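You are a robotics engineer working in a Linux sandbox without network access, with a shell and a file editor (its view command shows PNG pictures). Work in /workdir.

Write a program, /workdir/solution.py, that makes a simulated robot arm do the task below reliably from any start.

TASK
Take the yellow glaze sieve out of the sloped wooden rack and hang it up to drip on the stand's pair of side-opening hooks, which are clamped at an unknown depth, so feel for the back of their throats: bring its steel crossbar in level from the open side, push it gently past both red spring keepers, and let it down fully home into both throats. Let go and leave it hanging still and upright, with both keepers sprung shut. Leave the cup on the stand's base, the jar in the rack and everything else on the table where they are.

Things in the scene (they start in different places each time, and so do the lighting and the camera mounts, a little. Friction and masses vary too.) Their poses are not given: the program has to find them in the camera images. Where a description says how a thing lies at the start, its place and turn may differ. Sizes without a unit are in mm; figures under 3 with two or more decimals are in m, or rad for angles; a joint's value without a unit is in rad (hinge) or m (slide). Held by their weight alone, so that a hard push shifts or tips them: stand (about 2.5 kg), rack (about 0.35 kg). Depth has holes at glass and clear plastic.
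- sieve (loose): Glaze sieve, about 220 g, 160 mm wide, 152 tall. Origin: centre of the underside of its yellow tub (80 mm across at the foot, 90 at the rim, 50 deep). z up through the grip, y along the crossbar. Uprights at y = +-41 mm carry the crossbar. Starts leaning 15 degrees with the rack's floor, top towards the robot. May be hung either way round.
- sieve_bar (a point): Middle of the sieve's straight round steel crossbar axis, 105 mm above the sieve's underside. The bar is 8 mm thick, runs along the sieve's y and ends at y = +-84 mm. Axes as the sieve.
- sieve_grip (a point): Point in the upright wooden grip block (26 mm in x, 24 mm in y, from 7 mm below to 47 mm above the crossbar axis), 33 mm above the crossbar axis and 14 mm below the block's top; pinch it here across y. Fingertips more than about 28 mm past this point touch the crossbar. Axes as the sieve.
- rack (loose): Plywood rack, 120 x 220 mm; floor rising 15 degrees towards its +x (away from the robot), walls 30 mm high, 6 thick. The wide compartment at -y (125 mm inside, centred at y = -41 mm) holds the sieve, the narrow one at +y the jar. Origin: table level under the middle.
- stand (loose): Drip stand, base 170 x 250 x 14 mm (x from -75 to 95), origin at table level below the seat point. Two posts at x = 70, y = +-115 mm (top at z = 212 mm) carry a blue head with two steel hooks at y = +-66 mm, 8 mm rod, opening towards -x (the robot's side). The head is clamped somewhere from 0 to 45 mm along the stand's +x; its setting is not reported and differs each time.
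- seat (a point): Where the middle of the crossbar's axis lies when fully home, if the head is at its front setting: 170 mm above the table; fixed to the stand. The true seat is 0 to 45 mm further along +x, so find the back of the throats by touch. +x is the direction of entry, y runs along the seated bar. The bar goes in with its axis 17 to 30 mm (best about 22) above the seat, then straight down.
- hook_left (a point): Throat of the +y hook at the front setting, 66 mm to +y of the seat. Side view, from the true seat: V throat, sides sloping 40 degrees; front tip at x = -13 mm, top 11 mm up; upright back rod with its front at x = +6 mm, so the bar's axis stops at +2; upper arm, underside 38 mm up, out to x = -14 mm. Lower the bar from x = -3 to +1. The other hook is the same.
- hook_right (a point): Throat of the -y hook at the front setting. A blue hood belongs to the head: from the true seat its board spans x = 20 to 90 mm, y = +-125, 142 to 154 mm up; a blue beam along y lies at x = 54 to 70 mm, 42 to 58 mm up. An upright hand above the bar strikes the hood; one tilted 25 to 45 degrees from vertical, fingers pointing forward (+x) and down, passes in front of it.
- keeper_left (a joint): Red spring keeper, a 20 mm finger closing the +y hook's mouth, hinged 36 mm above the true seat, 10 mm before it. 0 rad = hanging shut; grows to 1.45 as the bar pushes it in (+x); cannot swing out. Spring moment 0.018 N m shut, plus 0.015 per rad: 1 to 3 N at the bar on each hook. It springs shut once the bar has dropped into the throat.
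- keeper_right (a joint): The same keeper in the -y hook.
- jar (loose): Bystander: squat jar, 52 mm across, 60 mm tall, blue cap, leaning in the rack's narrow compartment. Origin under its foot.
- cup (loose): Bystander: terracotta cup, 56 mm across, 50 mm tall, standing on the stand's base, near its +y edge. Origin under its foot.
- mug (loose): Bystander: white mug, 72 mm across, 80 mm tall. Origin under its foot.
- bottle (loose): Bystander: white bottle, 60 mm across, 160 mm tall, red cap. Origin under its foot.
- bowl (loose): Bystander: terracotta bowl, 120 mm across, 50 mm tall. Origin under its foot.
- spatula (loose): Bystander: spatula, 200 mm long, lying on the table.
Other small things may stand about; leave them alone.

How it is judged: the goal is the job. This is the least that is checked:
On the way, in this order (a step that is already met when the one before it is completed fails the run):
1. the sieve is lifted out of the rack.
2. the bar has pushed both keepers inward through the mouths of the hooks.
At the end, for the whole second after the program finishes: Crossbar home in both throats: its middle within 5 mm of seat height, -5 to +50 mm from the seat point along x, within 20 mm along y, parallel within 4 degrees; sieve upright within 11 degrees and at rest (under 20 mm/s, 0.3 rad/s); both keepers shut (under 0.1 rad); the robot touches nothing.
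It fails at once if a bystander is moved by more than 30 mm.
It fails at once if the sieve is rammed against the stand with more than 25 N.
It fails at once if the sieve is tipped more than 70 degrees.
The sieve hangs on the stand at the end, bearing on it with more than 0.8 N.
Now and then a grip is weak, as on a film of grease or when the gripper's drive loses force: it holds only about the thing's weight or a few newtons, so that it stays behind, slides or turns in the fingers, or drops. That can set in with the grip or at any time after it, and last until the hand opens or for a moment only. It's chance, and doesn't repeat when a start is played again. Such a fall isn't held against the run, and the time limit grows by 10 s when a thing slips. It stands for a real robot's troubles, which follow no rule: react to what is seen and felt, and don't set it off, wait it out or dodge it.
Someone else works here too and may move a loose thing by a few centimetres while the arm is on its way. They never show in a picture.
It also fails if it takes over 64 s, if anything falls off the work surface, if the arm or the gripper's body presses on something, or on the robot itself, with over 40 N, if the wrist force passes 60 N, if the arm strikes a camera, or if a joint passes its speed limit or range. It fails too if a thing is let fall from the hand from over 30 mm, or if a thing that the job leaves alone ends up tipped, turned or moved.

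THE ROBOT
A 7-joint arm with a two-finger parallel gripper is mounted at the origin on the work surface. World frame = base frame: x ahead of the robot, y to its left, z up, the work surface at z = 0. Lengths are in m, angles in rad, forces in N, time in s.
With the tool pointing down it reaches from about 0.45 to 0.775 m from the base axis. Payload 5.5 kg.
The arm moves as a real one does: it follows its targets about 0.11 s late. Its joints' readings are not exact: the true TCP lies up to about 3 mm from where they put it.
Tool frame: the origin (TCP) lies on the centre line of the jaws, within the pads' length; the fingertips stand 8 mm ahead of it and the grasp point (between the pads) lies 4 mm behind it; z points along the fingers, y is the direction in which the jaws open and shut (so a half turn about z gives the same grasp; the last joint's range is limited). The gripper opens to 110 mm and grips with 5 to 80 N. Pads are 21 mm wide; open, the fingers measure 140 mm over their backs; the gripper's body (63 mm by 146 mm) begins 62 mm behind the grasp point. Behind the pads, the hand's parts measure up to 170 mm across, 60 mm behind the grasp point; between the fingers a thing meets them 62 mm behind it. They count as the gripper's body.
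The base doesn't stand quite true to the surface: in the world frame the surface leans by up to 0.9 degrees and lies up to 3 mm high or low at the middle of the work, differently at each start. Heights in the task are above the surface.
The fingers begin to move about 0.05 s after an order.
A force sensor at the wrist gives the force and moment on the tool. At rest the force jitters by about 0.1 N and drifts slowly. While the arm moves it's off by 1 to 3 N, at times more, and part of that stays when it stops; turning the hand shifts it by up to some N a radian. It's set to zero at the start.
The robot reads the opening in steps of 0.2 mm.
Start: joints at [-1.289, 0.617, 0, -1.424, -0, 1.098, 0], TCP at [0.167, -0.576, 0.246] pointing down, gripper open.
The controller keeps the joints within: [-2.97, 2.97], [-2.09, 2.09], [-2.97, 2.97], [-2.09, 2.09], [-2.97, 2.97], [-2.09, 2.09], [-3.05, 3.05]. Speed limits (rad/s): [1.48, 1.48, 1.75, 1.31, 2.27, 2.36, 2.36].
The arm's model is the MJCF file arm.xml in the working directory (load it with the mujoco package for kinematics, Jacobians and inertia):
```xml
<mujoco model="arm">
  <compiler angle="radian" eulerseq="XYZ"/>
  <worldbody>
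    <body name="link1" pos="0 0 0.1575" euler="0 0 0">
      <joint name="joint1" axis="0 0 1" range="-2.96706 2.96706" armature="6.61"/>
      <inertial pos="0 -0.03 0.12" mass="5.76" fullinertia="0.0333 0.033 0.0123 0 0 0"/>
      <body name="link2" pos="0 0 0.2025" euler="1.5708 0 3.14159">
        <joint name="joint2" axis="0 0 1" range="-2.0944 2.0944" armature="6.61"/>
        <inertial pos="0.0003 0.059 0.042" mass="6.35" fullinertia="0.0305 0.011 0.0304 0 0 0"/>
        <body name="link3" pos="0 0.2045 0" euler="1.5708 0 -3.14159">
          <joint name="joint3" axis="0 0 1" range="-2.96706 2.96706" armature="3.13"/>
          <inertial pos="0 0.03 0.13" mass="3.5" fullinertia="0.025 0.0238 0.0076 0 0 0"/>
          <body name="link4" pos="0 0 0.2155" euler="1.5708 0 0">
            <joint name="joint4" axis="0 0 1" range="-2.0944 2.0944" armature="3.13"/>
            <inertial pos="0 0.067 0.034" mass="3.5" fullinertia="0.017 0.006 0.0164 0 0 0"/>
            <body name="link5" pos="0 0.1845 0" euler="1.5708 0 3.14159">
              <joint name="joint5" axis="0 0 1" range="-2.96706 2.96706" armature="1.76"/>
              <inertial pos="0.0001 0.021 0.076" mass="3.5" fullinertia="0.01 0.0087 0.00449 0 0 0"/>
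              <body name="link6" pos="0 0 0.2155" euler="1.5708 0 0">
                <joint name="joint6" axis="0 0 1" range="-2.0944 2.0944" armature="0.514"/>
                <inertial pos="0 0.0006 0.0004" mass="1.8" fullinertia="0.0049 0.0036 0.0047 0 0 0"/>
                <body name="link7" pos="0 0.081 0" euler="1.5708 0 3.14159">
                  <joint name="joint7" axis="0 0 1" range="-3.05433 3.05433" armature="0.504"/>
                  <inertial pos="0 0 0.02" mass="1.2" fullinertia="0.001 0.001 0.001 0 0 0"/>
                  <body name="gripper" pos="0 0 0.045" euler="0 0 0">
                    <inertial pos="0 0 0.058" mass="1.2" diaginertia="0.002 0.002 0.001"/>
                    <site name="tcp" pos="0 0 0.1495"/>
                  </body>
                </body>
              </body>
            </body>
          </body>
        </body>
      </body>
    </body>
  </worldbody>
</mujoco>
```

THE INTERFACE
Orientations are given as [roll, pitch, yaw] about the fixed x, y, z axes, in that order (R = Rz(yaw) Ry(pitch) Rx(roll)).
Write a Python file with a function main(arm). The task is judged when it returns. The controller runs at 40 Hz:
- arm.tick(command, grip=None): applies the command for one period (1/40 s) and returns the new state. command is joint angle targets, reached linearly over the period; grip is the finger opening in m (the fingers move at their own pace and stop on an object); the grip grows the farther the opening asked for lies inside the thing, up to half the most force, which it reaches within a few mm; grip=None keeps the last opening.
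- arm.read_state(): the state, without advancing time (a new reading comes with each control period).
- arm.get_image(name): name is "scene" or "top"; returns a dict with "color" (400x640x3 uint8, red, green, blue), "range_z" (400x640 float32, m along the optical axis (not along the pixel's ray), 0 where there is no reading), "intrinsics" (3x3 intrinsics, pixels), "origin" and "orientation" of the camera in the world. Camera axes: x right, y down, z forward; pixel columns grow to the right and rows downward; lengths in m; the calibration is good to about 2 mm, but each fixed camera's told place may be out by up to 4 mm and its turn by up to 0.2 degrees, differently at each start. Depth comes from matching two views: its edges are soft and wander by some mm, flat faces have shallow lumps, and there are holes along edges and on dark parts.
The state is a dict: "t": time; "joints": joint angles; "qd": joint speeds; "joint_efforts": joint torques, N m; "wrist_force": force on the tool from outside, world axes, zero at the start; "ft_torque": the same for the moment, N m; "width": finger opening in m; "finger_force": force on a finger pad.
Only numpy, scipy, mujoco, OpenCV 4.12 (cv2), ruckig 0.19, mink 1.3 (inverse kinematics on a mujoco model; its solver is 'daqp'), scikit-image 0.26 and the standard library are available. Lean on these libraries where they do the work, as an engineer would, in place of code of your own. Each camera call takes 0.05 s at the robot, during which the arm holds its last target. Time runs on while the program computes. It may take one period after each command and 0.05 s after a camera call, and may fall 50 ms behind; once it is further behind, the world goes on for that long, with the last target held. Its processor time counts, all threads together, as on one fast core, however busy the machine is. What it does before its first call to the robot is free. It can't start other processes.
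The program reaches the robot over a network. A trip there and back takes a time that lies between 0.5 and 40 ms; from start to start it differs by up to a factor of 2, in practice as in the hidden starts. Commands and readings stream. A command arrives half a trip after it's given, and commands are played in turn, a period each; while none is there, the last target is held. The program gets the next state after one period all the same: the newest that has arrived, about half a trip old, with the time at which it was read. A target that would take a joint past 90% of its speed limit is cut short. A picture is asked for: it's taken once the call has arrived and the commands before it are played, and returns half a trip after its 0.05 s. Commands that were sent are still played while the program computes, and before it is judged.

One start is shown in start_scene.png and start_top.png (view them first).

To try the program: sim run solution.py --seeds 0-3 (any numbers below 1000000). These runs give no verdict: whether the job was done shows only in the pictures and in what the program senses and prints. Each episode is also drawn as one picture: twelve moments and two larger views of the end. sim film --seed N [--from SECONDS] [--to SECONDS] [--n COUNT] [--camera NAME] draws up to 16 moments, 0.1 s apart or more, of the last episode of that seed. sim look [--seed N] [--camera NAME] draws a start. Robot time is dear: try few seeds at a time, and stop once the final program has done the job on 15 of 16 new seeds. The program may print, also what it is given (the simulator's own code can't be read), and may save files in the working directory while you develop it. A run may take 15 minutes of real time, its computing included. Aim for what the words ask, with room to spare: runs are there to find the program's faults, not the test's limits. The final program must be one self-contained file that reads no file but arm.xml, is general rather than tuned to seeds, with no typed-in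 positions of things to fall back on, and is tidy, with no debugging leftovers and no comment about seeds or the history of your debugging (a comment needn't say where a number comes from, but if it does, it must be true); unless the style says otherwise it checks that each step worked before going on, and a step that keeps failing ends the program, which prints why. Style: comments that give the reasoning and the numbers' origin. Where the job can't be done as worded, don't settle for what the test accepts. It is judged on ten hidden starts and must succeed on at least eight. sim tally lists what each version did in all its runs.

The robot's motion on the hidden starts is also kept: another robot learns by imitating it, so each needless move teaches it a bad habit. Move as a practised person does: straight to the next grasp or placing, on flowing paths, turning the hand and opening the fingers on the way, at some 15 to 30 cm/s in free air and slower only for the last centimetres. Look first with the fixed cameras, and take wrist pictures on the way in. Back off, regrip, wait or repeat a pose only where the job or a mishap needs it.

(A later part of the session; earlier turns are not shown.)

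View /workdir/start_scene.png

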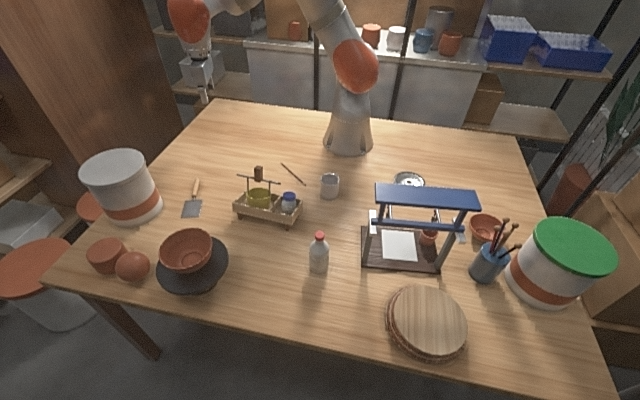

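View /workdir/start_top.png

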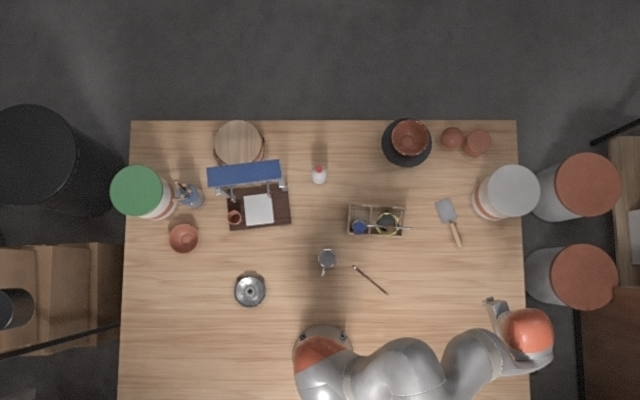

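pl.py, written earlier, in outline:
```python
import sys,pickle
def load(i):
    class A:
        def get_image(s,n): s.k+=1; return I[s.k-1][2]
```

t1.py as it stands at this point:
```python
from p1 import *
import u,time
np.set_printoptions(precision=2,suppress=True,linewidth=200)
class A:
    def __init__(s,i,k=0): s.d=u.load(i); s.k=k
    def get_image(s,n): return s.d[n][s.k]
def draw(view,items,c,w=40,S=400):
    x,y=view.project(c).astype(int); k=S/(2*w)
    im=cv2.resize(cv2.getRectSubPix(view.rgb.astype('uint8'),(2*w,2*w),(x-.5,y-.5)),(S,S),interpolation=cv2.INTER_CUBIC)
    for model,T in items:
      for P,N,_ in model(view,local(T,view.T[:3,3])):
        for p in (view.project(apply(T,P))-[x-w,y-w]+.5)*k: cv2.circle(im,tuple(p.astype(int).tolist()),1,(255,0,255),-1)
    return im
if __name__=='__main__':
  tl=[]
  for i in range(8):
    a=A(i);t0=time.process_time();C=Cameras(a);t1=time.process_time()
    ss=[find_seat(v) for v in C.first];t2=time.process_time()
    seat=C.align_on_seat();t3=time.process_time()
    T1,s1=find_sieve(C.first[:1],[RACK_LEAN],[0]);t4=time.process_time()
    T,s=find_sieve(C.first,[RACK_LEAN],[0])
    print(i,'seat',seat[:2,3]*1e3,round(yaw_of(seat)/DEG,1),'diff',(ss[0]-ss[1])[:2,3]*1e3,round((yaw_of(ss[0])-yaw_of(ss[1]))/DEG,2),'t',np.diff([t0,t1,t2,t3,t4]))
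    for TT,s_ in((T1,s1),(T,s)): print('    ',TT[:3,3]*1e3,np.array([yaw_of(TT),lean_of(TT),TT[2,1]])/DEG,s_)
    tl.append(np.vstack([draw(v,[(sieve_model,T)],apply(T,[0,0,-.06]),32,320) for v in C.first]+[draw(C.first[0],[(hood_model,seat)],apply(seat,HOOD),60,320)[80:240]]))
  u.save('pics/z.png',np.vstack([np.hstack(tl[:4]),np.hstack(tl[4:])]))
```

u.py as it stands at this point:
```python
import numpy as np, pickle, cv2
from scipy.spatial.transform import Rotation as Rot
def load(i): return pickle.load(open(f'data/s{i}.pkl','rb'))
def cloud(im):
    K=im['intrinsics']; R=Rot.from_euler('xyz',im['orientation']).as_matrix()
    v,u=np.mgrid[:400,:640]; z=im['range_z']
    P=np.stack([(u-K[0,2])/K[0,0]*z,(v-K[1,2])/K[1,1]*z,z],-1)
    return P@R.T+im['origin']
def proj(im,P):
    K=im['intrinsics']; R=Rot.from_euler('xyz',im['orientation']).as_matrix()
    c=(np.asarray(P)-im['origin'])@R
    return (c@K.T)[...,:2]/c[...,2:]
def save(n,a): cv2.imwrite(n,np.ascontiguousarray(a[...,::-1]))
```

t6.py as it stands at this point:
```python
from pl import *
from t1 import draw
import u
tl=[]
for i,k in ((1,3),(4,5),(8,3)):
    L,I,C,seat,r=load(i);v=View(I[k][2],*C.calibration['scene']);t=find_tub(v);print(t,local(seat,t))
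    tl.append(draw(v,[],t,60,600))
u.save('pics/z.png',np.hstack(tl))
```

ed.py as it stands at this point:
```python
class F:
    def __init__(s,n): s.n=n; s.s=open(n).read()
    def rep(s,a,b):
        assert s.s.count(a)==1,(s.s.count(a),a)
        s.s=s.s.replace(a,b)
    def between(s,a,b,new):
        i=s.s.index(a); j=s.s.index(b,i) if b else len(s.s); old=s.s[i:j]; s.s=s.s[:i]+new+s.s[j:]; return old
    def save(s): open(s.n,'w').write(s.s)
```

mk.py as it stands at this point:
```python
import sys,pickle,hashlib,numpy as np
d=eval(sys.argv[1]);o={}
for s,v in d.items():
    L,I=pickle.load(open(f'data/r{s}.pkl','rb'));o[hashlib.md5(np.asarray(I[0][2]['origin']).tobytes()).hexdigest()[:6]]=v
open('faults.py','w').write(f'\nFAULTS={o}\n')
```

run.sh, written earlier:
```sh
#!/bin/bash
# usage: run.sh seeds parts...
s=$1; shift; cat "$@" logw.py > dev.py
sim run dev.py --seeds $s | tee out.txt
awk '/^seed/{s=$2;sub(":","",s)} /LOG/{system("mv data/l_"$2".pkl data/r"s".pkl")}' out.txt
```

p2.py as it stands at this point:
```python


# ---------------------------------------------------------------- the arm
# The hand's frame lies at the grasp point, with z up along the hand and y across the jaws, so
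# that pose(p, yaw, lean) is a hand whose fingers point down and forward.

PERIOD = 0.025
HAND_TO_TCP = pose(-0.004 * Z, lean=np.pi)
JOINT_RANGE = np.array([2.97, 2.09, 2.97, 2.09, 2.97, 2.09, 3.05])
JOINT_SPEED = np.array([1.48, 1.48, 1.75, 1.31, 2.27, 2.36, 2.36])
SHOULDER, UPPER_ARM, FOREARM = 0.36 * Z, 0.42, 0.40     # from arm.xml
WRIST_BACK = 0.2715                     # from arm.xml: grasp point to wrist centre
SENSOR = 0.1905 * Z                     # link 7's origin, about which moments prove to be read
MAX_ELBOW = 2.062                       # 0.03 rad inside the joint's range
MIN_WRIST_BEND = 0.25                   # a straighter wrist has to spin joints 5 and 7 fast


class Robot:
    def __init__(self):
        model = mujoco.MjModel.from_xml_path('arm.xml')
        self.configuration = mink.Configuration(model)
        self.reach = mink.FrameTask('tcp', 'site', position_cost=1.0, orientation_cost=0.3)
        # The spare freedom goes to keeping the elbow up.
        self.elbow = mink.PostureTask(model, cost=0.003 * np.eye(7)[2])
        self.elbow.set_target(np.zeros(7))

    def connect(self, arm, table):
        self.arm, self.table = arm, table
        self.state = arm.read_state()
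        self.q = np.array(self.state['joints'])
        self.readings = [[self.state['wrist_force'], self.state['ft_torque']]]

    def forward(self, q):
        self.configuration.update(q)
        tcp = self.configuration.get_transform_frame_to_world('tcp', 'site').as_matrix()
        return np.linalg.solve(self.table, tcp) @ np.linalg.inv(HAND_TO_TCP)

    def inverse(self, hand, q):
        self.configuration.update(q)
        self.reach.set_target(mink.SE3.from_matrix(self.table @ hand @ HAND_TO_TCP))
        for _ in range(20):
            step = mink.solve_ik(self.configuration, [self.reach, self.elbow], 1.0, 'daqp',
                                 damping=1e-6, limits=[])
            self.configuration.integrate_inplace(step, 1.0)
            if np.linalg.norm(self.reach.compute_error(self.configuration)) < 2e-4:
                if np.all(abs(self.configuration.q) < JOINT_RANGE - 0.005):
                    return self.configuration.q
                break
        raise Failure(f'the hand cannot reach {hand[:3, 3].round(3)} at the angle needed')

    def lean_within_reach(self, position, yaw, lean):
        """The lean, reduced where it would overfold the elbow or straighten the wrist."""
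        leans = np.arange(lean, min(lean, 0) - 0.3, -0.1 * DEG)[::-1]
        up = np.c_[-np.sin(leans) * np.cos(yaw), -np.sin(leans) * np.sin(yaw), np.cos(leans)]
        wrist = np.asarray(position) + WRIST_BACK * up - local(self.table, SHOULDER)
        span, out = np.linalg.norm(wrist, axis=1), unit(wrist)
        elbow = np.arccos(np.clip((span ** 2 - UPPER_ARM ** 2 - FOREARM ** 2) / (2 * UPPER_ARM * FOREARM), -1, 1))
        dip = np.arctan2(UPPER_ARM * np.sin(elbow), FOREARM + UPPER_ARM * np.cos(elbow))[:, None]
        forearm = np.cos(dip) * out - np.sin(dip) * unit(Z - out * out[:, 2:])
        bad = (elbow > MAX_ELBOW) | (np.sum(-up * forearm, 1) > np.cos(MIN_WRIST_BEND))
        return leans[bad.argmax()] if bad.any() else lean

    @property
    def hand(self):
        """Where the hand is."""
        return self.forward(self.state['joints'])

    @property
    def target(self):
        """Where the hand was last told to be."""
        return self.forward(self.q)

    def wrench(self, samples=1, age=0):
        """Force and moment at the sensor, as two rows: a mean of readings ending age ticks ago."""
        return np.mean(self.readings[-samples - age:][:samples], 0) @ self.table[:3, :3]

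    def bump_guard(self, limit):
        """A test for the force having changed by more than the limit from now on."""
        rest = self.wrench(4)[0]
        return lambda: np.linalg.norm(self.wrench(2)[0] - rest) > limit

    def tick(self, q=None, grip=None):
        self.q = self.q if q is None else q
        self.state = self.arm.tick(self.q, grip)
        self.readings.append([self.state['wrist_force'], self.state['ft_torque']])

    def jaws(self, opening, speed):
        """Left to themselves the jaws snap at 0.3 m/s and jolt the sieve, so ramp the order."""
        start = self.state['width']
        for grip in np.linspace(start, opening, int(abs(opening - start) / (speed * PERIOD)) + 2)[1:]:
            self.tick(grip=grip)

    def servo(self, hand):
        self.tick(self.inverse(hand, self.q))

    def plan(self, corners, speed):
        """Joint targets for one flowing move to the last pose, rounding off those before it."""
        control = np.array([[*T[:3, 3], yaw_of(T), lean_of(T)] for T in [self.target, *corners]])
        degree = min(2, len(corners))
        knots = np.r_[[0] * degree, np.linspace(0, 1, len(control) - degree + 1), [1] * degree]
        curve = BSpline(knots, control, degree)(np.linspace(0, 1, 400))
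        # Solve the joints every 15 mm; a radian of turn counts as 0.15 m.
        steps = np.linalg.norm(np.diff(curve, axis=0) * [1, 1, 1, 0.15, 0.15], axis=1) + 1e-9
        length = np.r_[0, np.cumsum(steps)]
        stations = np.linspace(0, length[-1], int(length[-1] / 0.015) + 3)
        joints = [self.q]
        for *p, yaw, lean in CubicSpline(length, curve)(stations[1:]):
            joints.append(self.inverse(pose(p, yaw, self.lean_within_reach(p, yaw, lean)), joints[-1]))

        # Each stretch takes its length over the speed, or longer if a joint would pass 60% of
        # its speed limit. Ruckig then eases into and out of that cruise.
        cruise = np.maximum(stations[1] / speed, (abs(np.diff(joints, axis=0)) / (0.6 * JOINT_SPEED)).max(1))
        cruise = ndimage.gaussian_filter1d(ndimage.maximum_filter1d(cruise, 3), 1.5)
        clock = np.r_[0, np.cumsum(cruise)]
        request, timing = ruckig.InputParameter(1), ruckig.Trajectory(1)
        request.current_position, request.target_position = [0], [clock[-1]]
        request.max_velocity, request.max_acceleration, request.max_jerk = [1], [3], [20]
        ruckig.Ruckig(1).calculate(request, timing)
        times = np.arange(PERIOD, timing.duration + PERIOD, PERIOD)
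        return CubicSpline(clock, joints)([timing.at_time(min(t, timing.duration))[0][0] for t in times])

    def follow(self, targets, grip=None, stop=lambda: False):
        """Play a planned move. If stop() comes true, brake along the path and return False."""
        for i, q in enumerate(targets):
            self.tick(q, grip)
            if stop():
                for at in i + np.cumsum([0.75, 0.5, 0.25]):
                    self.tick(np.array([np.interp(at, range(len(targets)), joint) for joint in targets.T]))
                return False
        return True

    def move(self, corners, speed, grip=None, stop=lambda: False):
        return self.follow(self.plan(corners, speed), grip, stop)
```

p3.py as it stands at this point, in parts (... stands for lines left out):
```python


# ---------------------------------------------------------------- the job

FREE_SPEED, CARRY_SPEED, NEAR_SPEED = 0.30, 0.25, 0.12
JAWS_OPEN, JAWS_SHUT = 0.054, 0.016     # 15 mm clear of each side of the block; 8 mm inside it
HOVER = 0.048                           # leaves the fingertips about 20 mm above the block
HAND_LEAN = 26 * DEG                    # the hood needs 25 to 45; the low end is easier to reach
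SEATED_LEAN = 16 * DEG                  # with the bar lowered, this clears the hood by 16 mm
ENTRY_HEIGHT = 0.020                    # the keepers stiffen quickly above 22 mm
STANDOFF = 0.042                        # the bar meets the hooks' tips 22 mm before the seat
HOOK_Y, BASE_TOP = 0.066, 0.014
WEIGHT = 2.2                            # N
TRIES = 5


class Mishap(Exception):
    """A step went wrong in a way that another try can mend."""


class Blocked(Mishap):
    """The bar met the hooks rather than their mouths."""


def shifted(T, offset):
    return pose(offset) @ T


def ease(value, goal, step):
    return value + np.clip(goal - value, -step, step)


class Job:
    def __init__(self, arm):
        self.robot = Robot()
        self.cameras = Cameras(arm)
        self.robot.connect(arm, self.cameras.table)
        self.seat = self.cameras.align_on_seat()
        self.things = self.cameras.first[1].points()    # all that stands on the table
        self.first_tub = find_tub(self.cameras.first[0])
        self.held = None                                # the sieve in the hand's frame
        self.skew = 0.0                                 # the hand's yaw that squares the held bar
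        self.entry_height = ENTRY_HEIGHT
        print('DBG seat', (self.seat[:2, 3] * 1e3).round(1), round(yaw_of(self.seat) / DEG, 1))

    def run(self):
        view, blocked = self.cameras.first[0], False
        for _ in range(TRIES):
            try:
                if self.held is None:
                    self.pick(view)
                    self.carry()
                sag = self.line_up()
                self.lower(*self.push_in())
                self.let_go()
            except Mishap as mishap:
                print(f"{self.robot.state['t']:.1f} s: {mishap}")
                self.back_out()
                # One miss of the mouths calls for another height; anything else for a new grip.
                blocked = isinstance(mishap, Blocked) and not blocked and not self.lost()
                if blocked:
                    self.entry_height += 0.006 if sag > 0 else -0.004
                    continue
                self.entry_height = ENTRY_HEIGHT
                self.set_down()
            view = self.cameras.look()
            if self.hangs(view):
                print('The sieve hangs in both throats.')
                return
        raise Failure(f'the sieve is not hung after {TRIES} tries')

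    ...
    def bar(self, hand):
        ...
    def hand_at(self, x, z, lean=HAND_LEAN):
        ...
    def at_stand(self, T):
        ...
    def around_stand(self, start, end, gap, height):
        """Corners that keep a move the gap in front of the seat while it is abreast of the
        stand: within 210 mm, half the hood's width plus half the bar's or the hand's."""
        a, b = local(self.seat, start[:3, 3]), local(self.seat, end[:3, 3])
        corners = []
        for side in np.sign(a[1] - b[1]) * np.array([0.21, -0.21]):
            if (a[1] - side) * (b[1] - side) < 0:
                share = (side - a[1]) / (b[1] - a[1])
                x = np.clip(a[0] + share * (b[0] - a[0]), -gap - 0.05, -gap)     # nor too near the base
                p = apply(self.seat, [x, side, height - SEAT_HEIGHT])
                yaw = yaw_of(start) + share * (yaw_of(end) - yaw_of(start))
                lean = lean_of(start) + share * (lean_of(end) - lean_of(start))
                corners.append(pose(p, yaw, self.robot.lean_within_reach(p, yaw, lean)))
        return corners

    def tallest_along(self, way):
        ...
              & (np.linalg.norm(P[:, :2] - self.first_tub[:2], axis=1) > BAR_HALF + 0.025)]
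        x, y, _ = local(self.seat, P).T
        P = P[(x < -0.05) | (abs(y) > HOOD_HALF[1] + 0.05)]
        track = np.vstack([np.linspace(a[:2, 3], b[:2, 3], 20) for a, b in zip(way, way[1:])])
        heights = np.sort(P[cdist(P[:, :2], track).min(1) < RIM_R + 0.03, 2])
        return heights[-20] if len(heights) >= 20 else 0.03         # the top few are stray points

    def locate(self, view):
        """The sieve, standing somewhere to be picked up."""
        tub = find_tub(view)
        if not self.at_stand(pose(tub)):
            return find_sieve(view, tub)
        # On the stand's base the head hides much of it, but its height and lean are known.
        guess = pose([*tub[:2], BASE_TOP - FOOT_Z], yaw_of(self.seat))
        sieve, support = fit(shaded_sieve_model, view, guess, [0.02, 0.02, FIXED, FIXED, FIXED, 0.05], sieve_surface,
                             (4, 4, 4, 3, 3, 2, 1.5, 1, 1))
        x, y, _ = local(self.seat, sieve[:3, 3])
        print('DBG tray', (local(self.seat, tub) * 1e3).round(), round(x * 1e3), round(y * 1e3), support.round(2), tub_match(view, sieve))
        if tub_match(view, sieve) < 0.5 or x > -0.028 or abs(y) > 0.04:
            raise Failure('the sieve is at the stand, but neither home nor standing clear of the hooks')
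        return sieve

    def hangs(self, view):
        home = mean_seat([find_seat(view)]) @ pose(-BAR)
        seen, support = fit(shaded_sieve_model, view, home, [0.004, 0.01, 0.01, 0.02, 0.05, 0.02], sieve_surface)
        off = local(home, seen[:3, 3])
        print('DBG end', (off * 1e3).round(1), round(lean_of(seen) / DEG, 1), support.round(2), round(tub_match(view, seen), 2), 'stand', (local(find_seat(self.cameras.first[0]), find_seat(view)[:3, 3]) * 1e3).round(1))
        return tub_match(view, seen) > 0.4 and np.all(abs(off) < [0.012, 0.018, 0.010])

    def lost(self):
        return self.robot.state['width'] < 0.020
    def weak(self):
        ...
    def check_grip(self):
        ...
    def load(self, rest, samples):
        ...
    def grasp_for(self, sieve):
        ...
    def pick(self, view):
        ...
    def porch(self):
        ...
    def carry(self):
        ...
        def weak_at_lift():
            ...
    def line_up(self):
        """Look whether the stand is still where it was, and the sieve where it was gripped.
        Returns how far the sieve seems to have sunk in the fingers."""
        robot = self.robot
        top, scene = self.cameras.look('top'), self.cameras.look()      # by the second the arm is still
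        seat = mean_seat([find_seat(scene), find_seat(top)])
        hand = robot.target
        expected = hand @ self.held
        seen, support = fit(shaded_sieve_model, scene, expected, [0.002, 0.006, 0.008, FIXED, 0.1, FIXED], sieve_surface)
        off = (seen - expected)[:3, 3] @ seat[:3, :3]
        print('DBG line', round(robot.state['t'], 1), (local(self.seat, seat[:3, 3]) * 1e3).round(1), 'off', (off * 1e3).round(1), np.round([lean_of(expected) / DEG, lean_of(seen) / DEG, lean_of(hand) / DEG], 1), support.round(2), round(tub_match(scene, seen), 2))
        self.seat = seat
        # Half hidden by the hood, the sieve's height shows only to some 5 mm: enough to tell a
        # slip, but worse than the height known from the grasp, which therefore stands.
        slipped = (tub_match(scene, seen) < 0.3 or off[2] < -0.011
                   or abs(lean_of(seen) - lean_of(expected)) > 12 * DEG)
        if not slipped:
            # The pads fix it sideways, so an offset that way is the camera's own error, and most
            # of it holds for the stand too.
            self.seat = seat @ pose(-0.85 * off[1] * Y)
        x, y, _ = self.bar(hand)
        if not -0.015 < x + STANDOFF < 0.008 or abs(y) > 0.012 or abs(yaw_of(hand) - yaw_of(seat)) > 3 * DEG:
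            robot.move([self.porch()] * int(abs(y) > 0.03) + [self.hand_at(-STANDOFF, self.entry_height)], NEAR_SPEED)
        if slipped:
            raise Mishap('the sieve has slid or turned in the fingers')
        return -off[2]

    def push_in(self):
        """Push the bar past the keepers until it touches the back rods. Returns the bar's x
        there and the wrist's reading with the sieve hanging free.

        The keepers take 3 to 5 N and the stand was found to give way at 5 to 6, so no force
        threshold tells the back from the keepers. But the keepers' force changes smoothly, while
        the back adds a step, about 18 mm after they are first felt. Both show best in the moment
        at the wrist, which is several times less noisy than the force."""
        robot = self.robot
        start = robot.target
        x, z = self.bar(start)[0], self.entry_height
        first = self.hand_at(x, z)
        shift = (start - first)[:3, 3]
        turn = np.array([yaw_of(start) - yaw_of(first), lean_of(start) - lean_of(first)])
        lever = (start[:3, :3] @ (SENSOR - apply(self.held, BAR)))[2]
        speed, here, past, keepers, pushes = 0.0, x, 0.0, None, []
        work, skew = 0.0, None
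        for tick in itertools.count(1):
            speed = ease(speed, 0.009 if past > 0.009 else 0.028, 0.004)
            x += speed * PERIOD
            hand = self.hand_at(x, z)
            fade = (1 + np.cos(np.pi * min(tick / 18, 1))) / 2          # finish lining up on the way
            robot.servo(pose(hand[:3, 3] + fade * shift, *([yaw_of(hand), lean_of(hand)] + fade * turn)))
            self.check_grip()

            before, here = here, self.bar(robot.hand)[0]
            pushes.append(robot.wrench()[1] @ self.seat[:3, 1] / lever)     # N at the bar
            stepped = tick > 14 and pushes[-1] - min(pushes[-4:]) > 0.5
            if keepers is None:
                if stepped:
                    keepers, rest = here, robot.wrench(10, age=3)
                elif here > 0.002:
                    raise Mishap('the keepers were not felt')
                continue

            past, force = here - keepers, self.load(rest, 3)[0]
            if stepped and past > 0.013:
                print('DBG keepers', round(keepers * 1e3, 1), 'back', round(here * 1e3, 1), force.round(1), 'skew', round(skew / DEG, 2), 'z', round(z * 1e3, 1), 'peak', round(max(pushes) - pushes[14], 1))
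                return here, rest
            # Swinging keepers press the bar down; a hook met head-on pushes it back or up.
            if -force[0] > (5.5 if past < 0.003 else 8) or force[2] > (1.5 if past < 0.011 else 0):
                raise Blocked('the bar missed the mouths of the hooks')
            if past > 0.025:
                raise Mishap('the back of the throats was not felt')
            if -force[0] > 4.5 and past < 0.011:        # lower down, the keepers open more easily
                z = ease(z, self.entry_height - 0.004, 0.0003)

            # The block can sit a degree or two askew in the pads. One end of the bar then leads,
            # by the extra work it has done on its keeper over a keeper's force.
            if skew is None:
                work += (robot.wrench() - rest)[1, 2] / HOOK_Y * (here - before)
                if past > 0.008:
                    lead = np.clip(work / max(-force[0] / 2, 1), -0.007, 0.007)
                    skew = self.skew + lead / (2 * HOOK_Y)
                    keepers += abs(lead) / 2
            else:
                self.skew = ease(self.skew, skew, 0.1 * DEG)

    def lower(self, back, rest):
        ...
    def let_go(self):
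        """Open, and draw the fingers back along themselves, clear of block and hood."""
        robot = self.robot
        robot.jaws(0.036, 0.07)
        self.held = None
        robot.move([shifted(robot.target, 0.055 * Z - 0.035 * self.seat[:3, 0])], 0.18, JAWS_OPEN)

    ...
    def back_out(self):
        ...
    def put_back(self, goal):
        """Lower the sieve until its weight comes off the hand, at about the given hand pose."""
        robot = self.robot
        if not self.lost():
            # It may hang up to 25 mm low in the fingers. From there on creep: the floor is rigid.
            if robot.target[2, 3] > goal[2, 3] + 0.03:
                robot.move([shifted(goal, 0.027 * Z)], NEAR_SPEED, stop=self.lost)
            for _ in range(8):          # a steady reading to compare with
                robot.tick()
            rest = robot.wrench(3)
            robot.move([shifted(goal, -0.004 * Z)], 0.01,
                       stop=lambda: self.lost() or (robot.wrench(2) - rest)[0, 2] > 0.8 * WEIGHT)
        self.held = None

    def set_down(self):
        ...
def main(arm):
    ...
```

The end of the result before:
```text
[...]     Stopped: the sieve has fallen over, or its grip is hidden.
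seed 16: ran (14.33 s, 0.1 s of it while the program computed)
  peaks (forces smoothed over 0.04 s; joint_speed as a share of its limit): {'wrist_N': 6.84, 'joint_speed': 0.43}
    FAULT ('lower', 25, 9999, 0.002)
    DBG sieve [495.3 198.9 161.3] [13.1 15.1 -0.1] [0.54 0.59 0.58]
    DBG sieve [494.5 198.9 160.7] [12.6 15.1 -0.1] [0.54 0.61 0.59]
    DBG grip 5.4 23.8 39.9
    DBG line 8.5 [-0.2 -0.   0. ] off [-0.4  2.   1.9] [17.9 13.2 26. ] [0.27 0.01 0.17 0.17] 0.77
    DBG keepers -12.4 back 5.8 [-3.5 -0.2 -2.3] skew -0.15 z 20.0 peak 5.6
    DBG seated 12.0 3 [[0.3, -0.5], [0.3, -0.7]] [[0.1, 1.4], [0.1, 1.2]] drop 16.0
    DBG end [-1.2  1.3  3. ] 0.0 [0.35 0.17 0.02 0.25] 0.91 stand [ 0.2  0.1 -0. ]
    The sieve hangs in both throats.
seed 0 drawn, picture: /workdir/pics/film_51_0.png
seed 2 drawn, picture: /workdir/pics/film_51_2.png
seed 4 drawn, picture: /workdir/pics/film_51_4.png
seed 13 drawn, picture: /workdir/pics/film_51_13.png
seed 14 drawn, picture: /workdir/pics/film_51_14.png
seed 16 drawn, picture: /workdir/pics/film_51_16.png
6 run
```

```bash
cd /workdir; python pl.py 0:7:13 14:8:17 13:8.5:21; cat > t6.py <<'E'
from pl import *
from t1 import draw
import u
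tl=[]
for i,k in ((0,5),(14,5),(13,7)):
    L,I,C,seat,r=load(i);v=View(I[k][2],*C.calibration['scene']);t=find_tub(v);print(local(seat,t)*1e3)
    h=r.forward(L[I[k][0]-1][0]);g=pose([*h[:2,3],.152],yaw_of(h));print(local(seat,g[:3,3])*1e3)
    for dx in (-.015,0,.015):
        T,s=fit(shaded_sieve_model,v,g@pose(dx*X),[.02,.02,FIXED,FIXED,FIXED,.05],sieve_surface);print(local(g,T[:3,3])*1e3,s,tub_match(v,T))
    a=draw(v,[(sieve_model,g)],t+.04*Z,45,500)
    y=v.yellow;h=(v.foreground<local(v.T,apply(g,TUB))[2]-.075);v.rgb=np.stack([y*255,y*255,h*150],-1)
    tl.append(np.vstack([a,draw(v,[(sieve_model,g)],t+.04*Z,45,500)]))
u.save('pics/z.png',np.hstack(tl))
E
python t6.py
```

View /workdir/pics/z.png

View /workdir/pics/p.png

```text
[ -61.81    2.68 -140.79]
[-41.96  -0.16 -18.  ]
[-18.35  -2.53   0.  ] [0.26 0.23 0.   0.13] 0.3617021276595745
[-3.   -2.29  0.  ] [0.28 0.24 0.   0.21] 0.8888888888888888
[-2.53 -2.5   0.  ] [0.27 0.24 0.   0.21] 0.8923076923076924
[ -83.72  -30.7  -141.59]
[-51.99  -5.36 -18.  ]
[-4.22  6.46  0.  ] [0.27 0.2  0.   0.28] 0.8651685393258427
[-3.84  6.47  0.  ] [0.26 0.2  0.   0.28] 0.8555555555555555
[-3.49  6.41  0.  ] [0.26 0.2  0.   0.27] 0.8555555555555555
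[ -58.29   -8.77 -142.51]
[-41.    -2.13 -18.  ]
[-4.64  5.57  0.  ] [0.33 0.12 0.   0.19] 1.0
[-4.11  5.55  0.  ] [0.33 0.12 0.   0.19] 1.0
[-3.25  5.22  0.  ] [0.31 0.12 0.   0.2 ] 1.0
```

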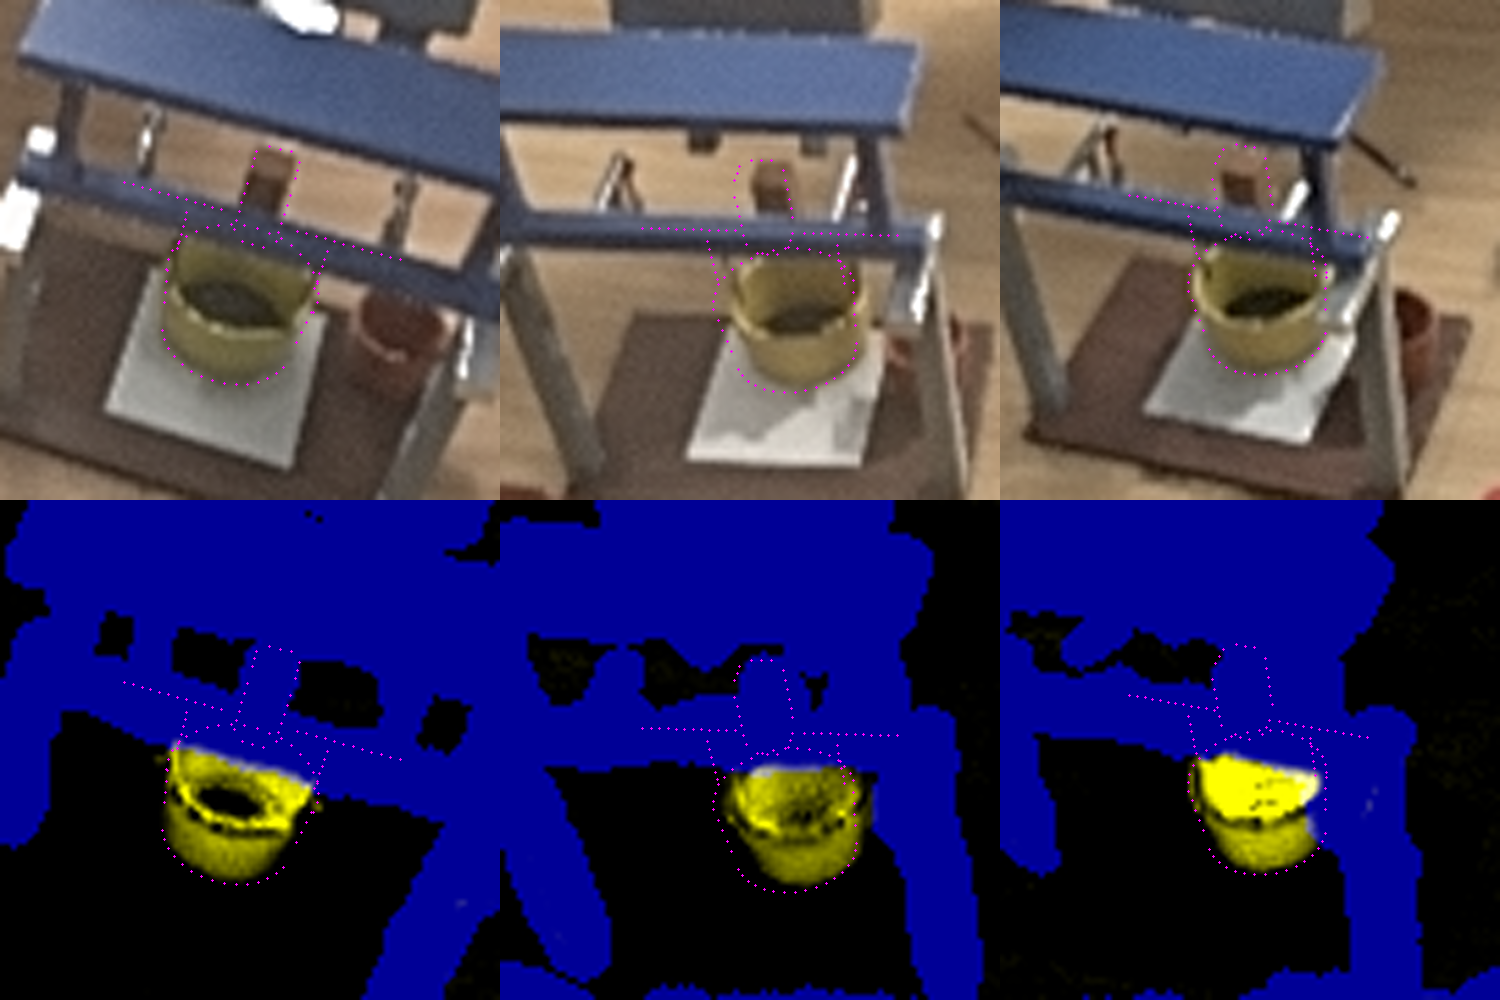

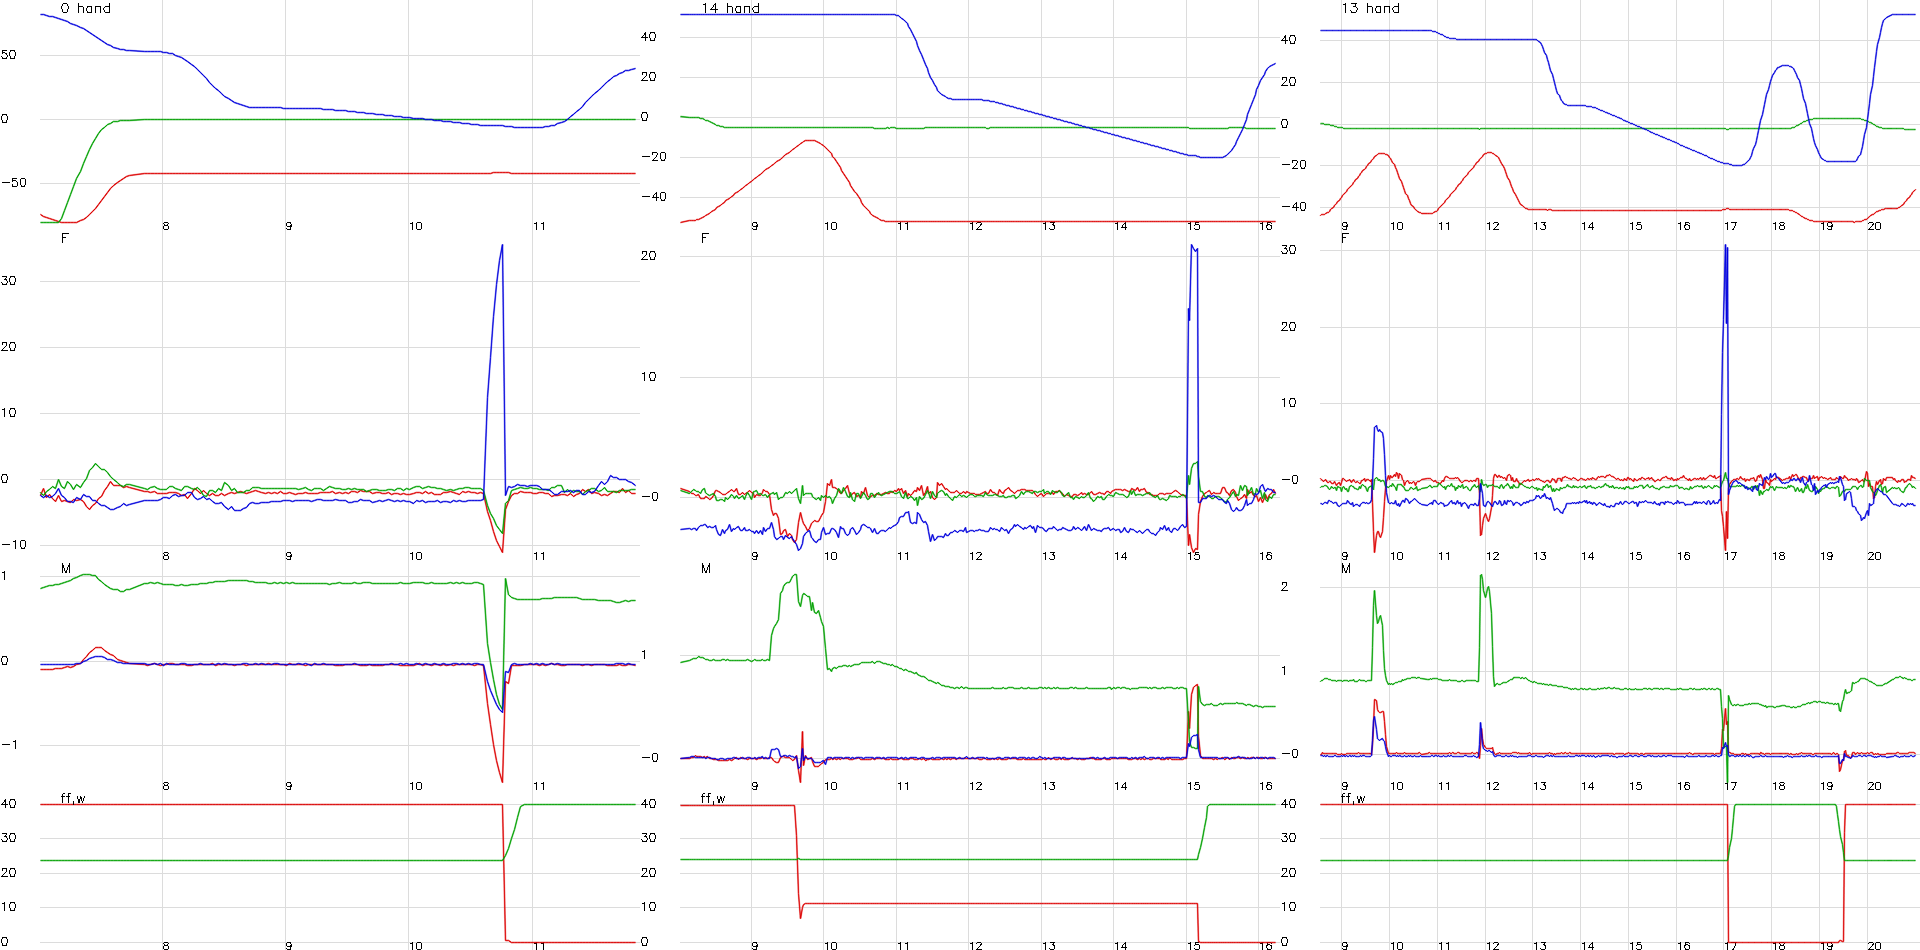

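```bash
cd /workdir; python - <<'E'
from ed import F
f=F('p2.py')
f.rep('''    def plan(self''','''    def recoil(self, offset, grip=None):
        """End a slow move at a touch. The target runs ahead of the hand, so merely stopping it
        would let the hand press on."""
        self.tick(self.inverse(pose(offset) @ self.hand, self.q), grip)

    def plan(self''')
f.save()
f=F('p3.py')
f.rep('''their mouths."""
''','''their mouths."""

    def __init__(self, too_low):
        super().__init__(f"the bar came in too {'low' if too_low else 'high'}")
        self.correction = 0.007 if too_low else -0.005
''')
f.rep("sag = self.line_up()","self.line_up()")
f.rep("0.006 if sag > 0 else -0.004","mishap.correction")
f.rep('''where it was gripped.
        Returns how far the sieve seems to have sunk in the fingers."""''','''where it was gripped."""''')
f.rep("        return -off[2]\n","")
f.between("            # Swinging keepers press","            if past > 0.025",'''            # Swinging keepers press the bar down, whereas the hooks' tips lift it. Near their
            # hinges the keepers hardly give at all.
            lifted = force[2] > (1 if past < 0.011 else 0)
            if lifted or -force[0] > (5.5 if past < 0.003 else 8):
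                robot.recoil(-0.001 * self.seat[:3, 0])
                raise Blocked(too_low=lifted)
''')
f.between("    def locate(self, view):","    def hangs(",'''    def locate(self, view):
        """The sieve, standing where it can be picked up."""
        hand = self.robot.target
        if self.at_stand(hand):
            # Set down on the base, it is half hidden but known to stand about beneath the hand.
            beneath = pose([*hand[:2, 3], BASE_TOP - FOOT_Z], yaw_of(hand))
            sieve, _ = max((fit(shaded_sieve_model, view, beneath @ pose(x * X),
                                [0.02, 0.02, FIXED, FIXED, FIXED, 0.05], sieve_surface) for x in (-0.015, 0, 0.015)),
                           key=lambda result: result[1].sum() + tub_match(view, result[0]))
            print('DBG tray', (local(self.seat, sieve[:3, 3]) * 1e3).round(), tub_match(view, sieve))
            if tub_match(view, sieve) > 0.6 and local(self.seat, sieve[:3, 3])[0] < -0.028:
                return sieve
        sieve = find_sieve(view, find_tub(view))
        x, y, _ = local(self.seat, sieve[:3, 3])
        if x > -0.028 and abs(y) < ABREAST:
            raise Failure('the sieve is not home, and the stand is in the way of a new grip')
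        return sieve

''')
f.rep('''in front of the seat while it is abreast of the
        stand: within 210 mm, half the hood's width plus half the bar's or the hand's."""''','''in front of the seat while it is abreast of the stand."""''')
f.rep("np.array([0.21, -0.21])","np.array([ABREAST, -ABREAST])")
f.rep("HOOK_Y, BASE_TOP =","ABREAST = 0.21                          # half the hood's width plus half the bar's or the hand's\nHOOK_Y, BASE_TOP =")
f.between("            # It may hang up to 25","        self.held = None\n\n    def set_down",'''            # It may hang up to 25 mm low in the fingers. From there on creep, and let go at the
            # first touch: against a rigid floor the force grows by some 40 N per mm.
            if robot.target[2, 3] > goal[2, 3] + 0.03:
                robot.move([shifted(goal, 0.027 * Z)], NEAR_SPEED, stop=self.lost)
            hand = robot.target
            for tick in range(int((hand[2, 3] - goal[2, 3] + 0.003) / (CREEP_SPEED * PERIOD))):
                robot.servo(shifted(hand, -CREEP_SPEED * PERIOD * tick * Z))
                relief = (robot.wrench() - robot.wrench(3, age=3))[0, 2]
                if self.lost() or relief > (0.7 * WEIGHT if tick > 10 else 2 * WEIGHT):     # at first the arm still shakes
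                    break
            robot.recoil(0.001 * Z, grip=2 * BLOCK_HALF[1] + 0.004)
''')
f.rep("FREE_SPEED, CARRY_SPEED, NEAR_SPEED = 0.30, 0.25, 0.12","FREE_SPEED, CARRY_SPEED, NEAR_SPEED, CREEP_SPEED = 0.30, 0.25, 0.12, 0.007")
f.save()
E
python mk.py "{0:('carry',60,3,.001),4:('height',0,0,-.017),13:('height',0,0,-.008),14:('push_in',58,9999,-.0003),6:('height',0,0,.007)}"; bash run.sh 0,4,6,13,14 p1.py p2.py p3.py faults.py inj.py | grep -v -E "LOG|printed|DBG seat |landed|drawn|DBG sieve"
```

```text
seed 0: ran (19.75 s, 0.18 s of it while the program computed)
  peaks (forces smoothed over 0.04 s; joint_speed as a share of its limit): {'wrist_N': 7.98, 'joint_speed': 0.62}
    FAULT ('carry', 60, 3, 0.001)
    DBG grip 4.2 23.8 39.8
    DBG line 7.8 [ 0.6 -0.1  0. ] off [  0.5  -2.2 -15.2] [ 0.1 -1.5 26. ] [0.31 0.13 0.33 0.28] 0.98
    7.8 s: the sieve has slid or turned in the fingers
    DBG end [-3.3 -2.4 -3.2] -2.6 [0.27 0.23 0.   0.2 ] 0.02 stand [ 0.6 -0.2  0. ]
    DBG tray [-45.  -2. -18.] 0.8714285714285714
    DBG grip 13.4 23.8 40.0
    DBG line 14.2 [0.3 0.1 0. ] off [-0.2 -0.7 -2.9] [ 0.   0.3 26. ] [0.35 0.06 0.13 0.29] 0.91
    DBG keepers -15.6 back 2.4 [-2.2 -0.2 -2.9] skew 0.87 z 20.0 peak 5.0
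    DBG seated 17.3 3 [[0.0, -0.1], [-0.1, 0.2]] [[-0.2, 2.3], [-0.9, 4.8]] drop 16.8
    DBG end [-0.5 -0.1  2.9] -0.4 [0.48 0.29 0.   0.27] 0.96 stand [0.4 0.1 0. ]
    The sieve hangs in both throats.
seed 4: ran (25.95 s, 0.17 s of it while the program computed)
  peaks (forces smoothed over 0.04 s; joint_speed as a share of its limit): {'wrist_N': 6.85, 'joint_speed': 0.6}
    FAULT ('height', 0, 0, -0.017)
    DBG grip 4.0 23.8 39.9
    DBG line 7.2 [ 0.7 -0.2  0. ] off [-0.5 -0.6 -1.2] [ 0.2 -2.3 26. ] [0.13 0.14 0.26 0.32] 0.85
    8.5 s: the bar came in too high
    DBG line 9.4 [ 1.8 -0.5 -0. ] off [-0.2 -0.4 -0.9] [ 0.1 -2.1 25.9] [0.11 0.16 0.22 0.32] 0.89
    10.7 s: the bar came in too high
    DBG end [ -2.6 -15.3   3.6] -1.5 [0.13 0.2  0.   0.25] 0.0 stand [ 4.6 -0.  -0. ]
    DBG tray [-47.  -1. -18.] 0.8888888888888888
    DBG grip 19.1 23.8 39.9
    DBG line 19.9 [ 2.2 -0.5  0. ] off [-0.3  0.2 -1.9] [ 0.   0.9 26. ] [0.13 0.06 0.07 0.27] 0.94
    DBG keepers -17.7 back 0.7 [-2.2  0.1 -2.4] skew -0.61 z 20.0 peak 4.1
    DBG seated 23.6 3 [[0.3, -0.3], [-0.2, 0.1]] [[0.2, 1.1], [-0.2, 2.2]] drop 20.3
    DBG end [-0.7 -0.8  1.6] -0.5 [0.28 0.24 0.01 0.37] 0.94 stand [ 4.1  0.  -0. ]
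    The sieve hangs in both throats.
seed 6: ran (16.86 s, 0.12 s of it while the program computed)
  peaks (forces smoothed over 0.04 s; joint_speed as a share of its limit): {'wrist_N': 7.35, 'joint_speed': 0.6}
    FAULT ('height', 0, 0, 0.007)
    DBG grip 4.2 24.0 39.9
    DBG line 7.6 [-0.5 -0.2  0. ] off [-0.2 -2.1 -0.9] [ 0.1 -0.9 26. ] [0.36 0.07 0.09 0.33] 0.94
    9.1 s: the bar came in too high
    DBG line 10.1 [ 0.  -1.7  0. ] off [-0.1 -1.6 -0.6] [ 0.  -0.9 25.9] [0.34 0.03 0.08 0.32] 0.88
    DBG keepers -11.6 back 6.3 [-3.2  0.  -2.6] skew -0.43 z 19.6 peak 5.5
    DBG seated 14.5 3 [[0.3, -0.6], [-0.2, -0.9]] [[0.1, 2.1], [-0.1, 2.5]] drop 22.5
    DBG end [ 0.6 -0.1  2.2] 0.2 [0.51 0.21 0.02 0.38] 0.89 stand [-0.9 -0.   0. ]
    The sieve hangs in both throats.
seed 13: ran (17.04 s, 0.12 s of it while the program computed)
  peaks (forces smoothed over 0.04 s; joint_speed as a share of its limit): {'wrist_N': 8.47, 'joint_speed': 0.61}
    FAULT ('height', 0, 0, -0.008)
    DBG grip 5.6 23.8 39.9
    DBG line 8.4 [0.6 0.2 0. ] off [-0.8  2.4  0.6] [ 3.   1.7 26. ] [0.29 0.14 0.09 0.25] 0.96
    9.7 s: the bar came in too low
    DBG line 10.6 [ 0.8  1.8 -0. ] off [-0.6  2.6  0.2] [ 3.  2. 26.] [0.36 0.15 0.08 0.24] 0.94
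    DBG keepers -13.9 back 4.6 [-2.8  0.1 -2. ] skew 0.32 z 19.0 peak 4.3
    DBG seated 14.6 3 [[-0.0, -0.2], [0.1, -0.4]] [[-0.4, 2.2], [0.1, 2.6]] drop 20.2
    DBG end [-0.8  0.1  2.6] -0.3 [0.5  0.19 0.01 0.3 ] 0.92 stand [ 1.2 -0.3 -0. ]
    The sieve hangs in both throats.
seed 14: ran (25.26 s, 0.12 s of it while the program computed)
  peaks (forces smoothed over 0.04 s; joint_speed as a share of its limit): {'wrist_N': 7.51, 'joint_speed': 0.47}
    FAULT ('push_in', 58, 9999, -0.0003)
    DBG grip 5.2 24.0 39.6
    DBG line 8.0 [-0.6 -0.3  0. ] off [-0.3  5.9  1.6] [17.7 14.  26. ] [0.21 0.17 0.36 0.24] 0.89
    9.6 s: the grip gave way
    DBG end [-1.2 12.  -0.9] -1.3 [0.14 0.11 0.   0.2 ] 0.0 stand [-0.5 -0.5 -0. ]
    DBG tray [-57.   7. -18.] 0.8941176470588236
    DBG grip 18.5 23.8 40.0
    DBG line 19.3 [ 0.1  5.1 -0. ] off [-0.3  5.2 -3.4] [ 0.   0.6 26. ] [0.16 0.16 0.34 0.26] 0.67
    DBG keepers -16.1 back 2.1 [-3.  -0.1 -2.6] skew -0.21 z 20.0 peak 4.9
    DBG seated 22.9 3 [[-0.0, -0.4], [0.5, 0.0]] [[0.3, 1.5], [-0.2, 1.9]] drop 20.1
    DBG end [0.8 2.4 0.8] -0.7 [0.35 0.25 0.02 0.32] 0.88 stand [ 0.1 -0.3 -0. ]
    The sieve hangs in both throats.
5 run
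```

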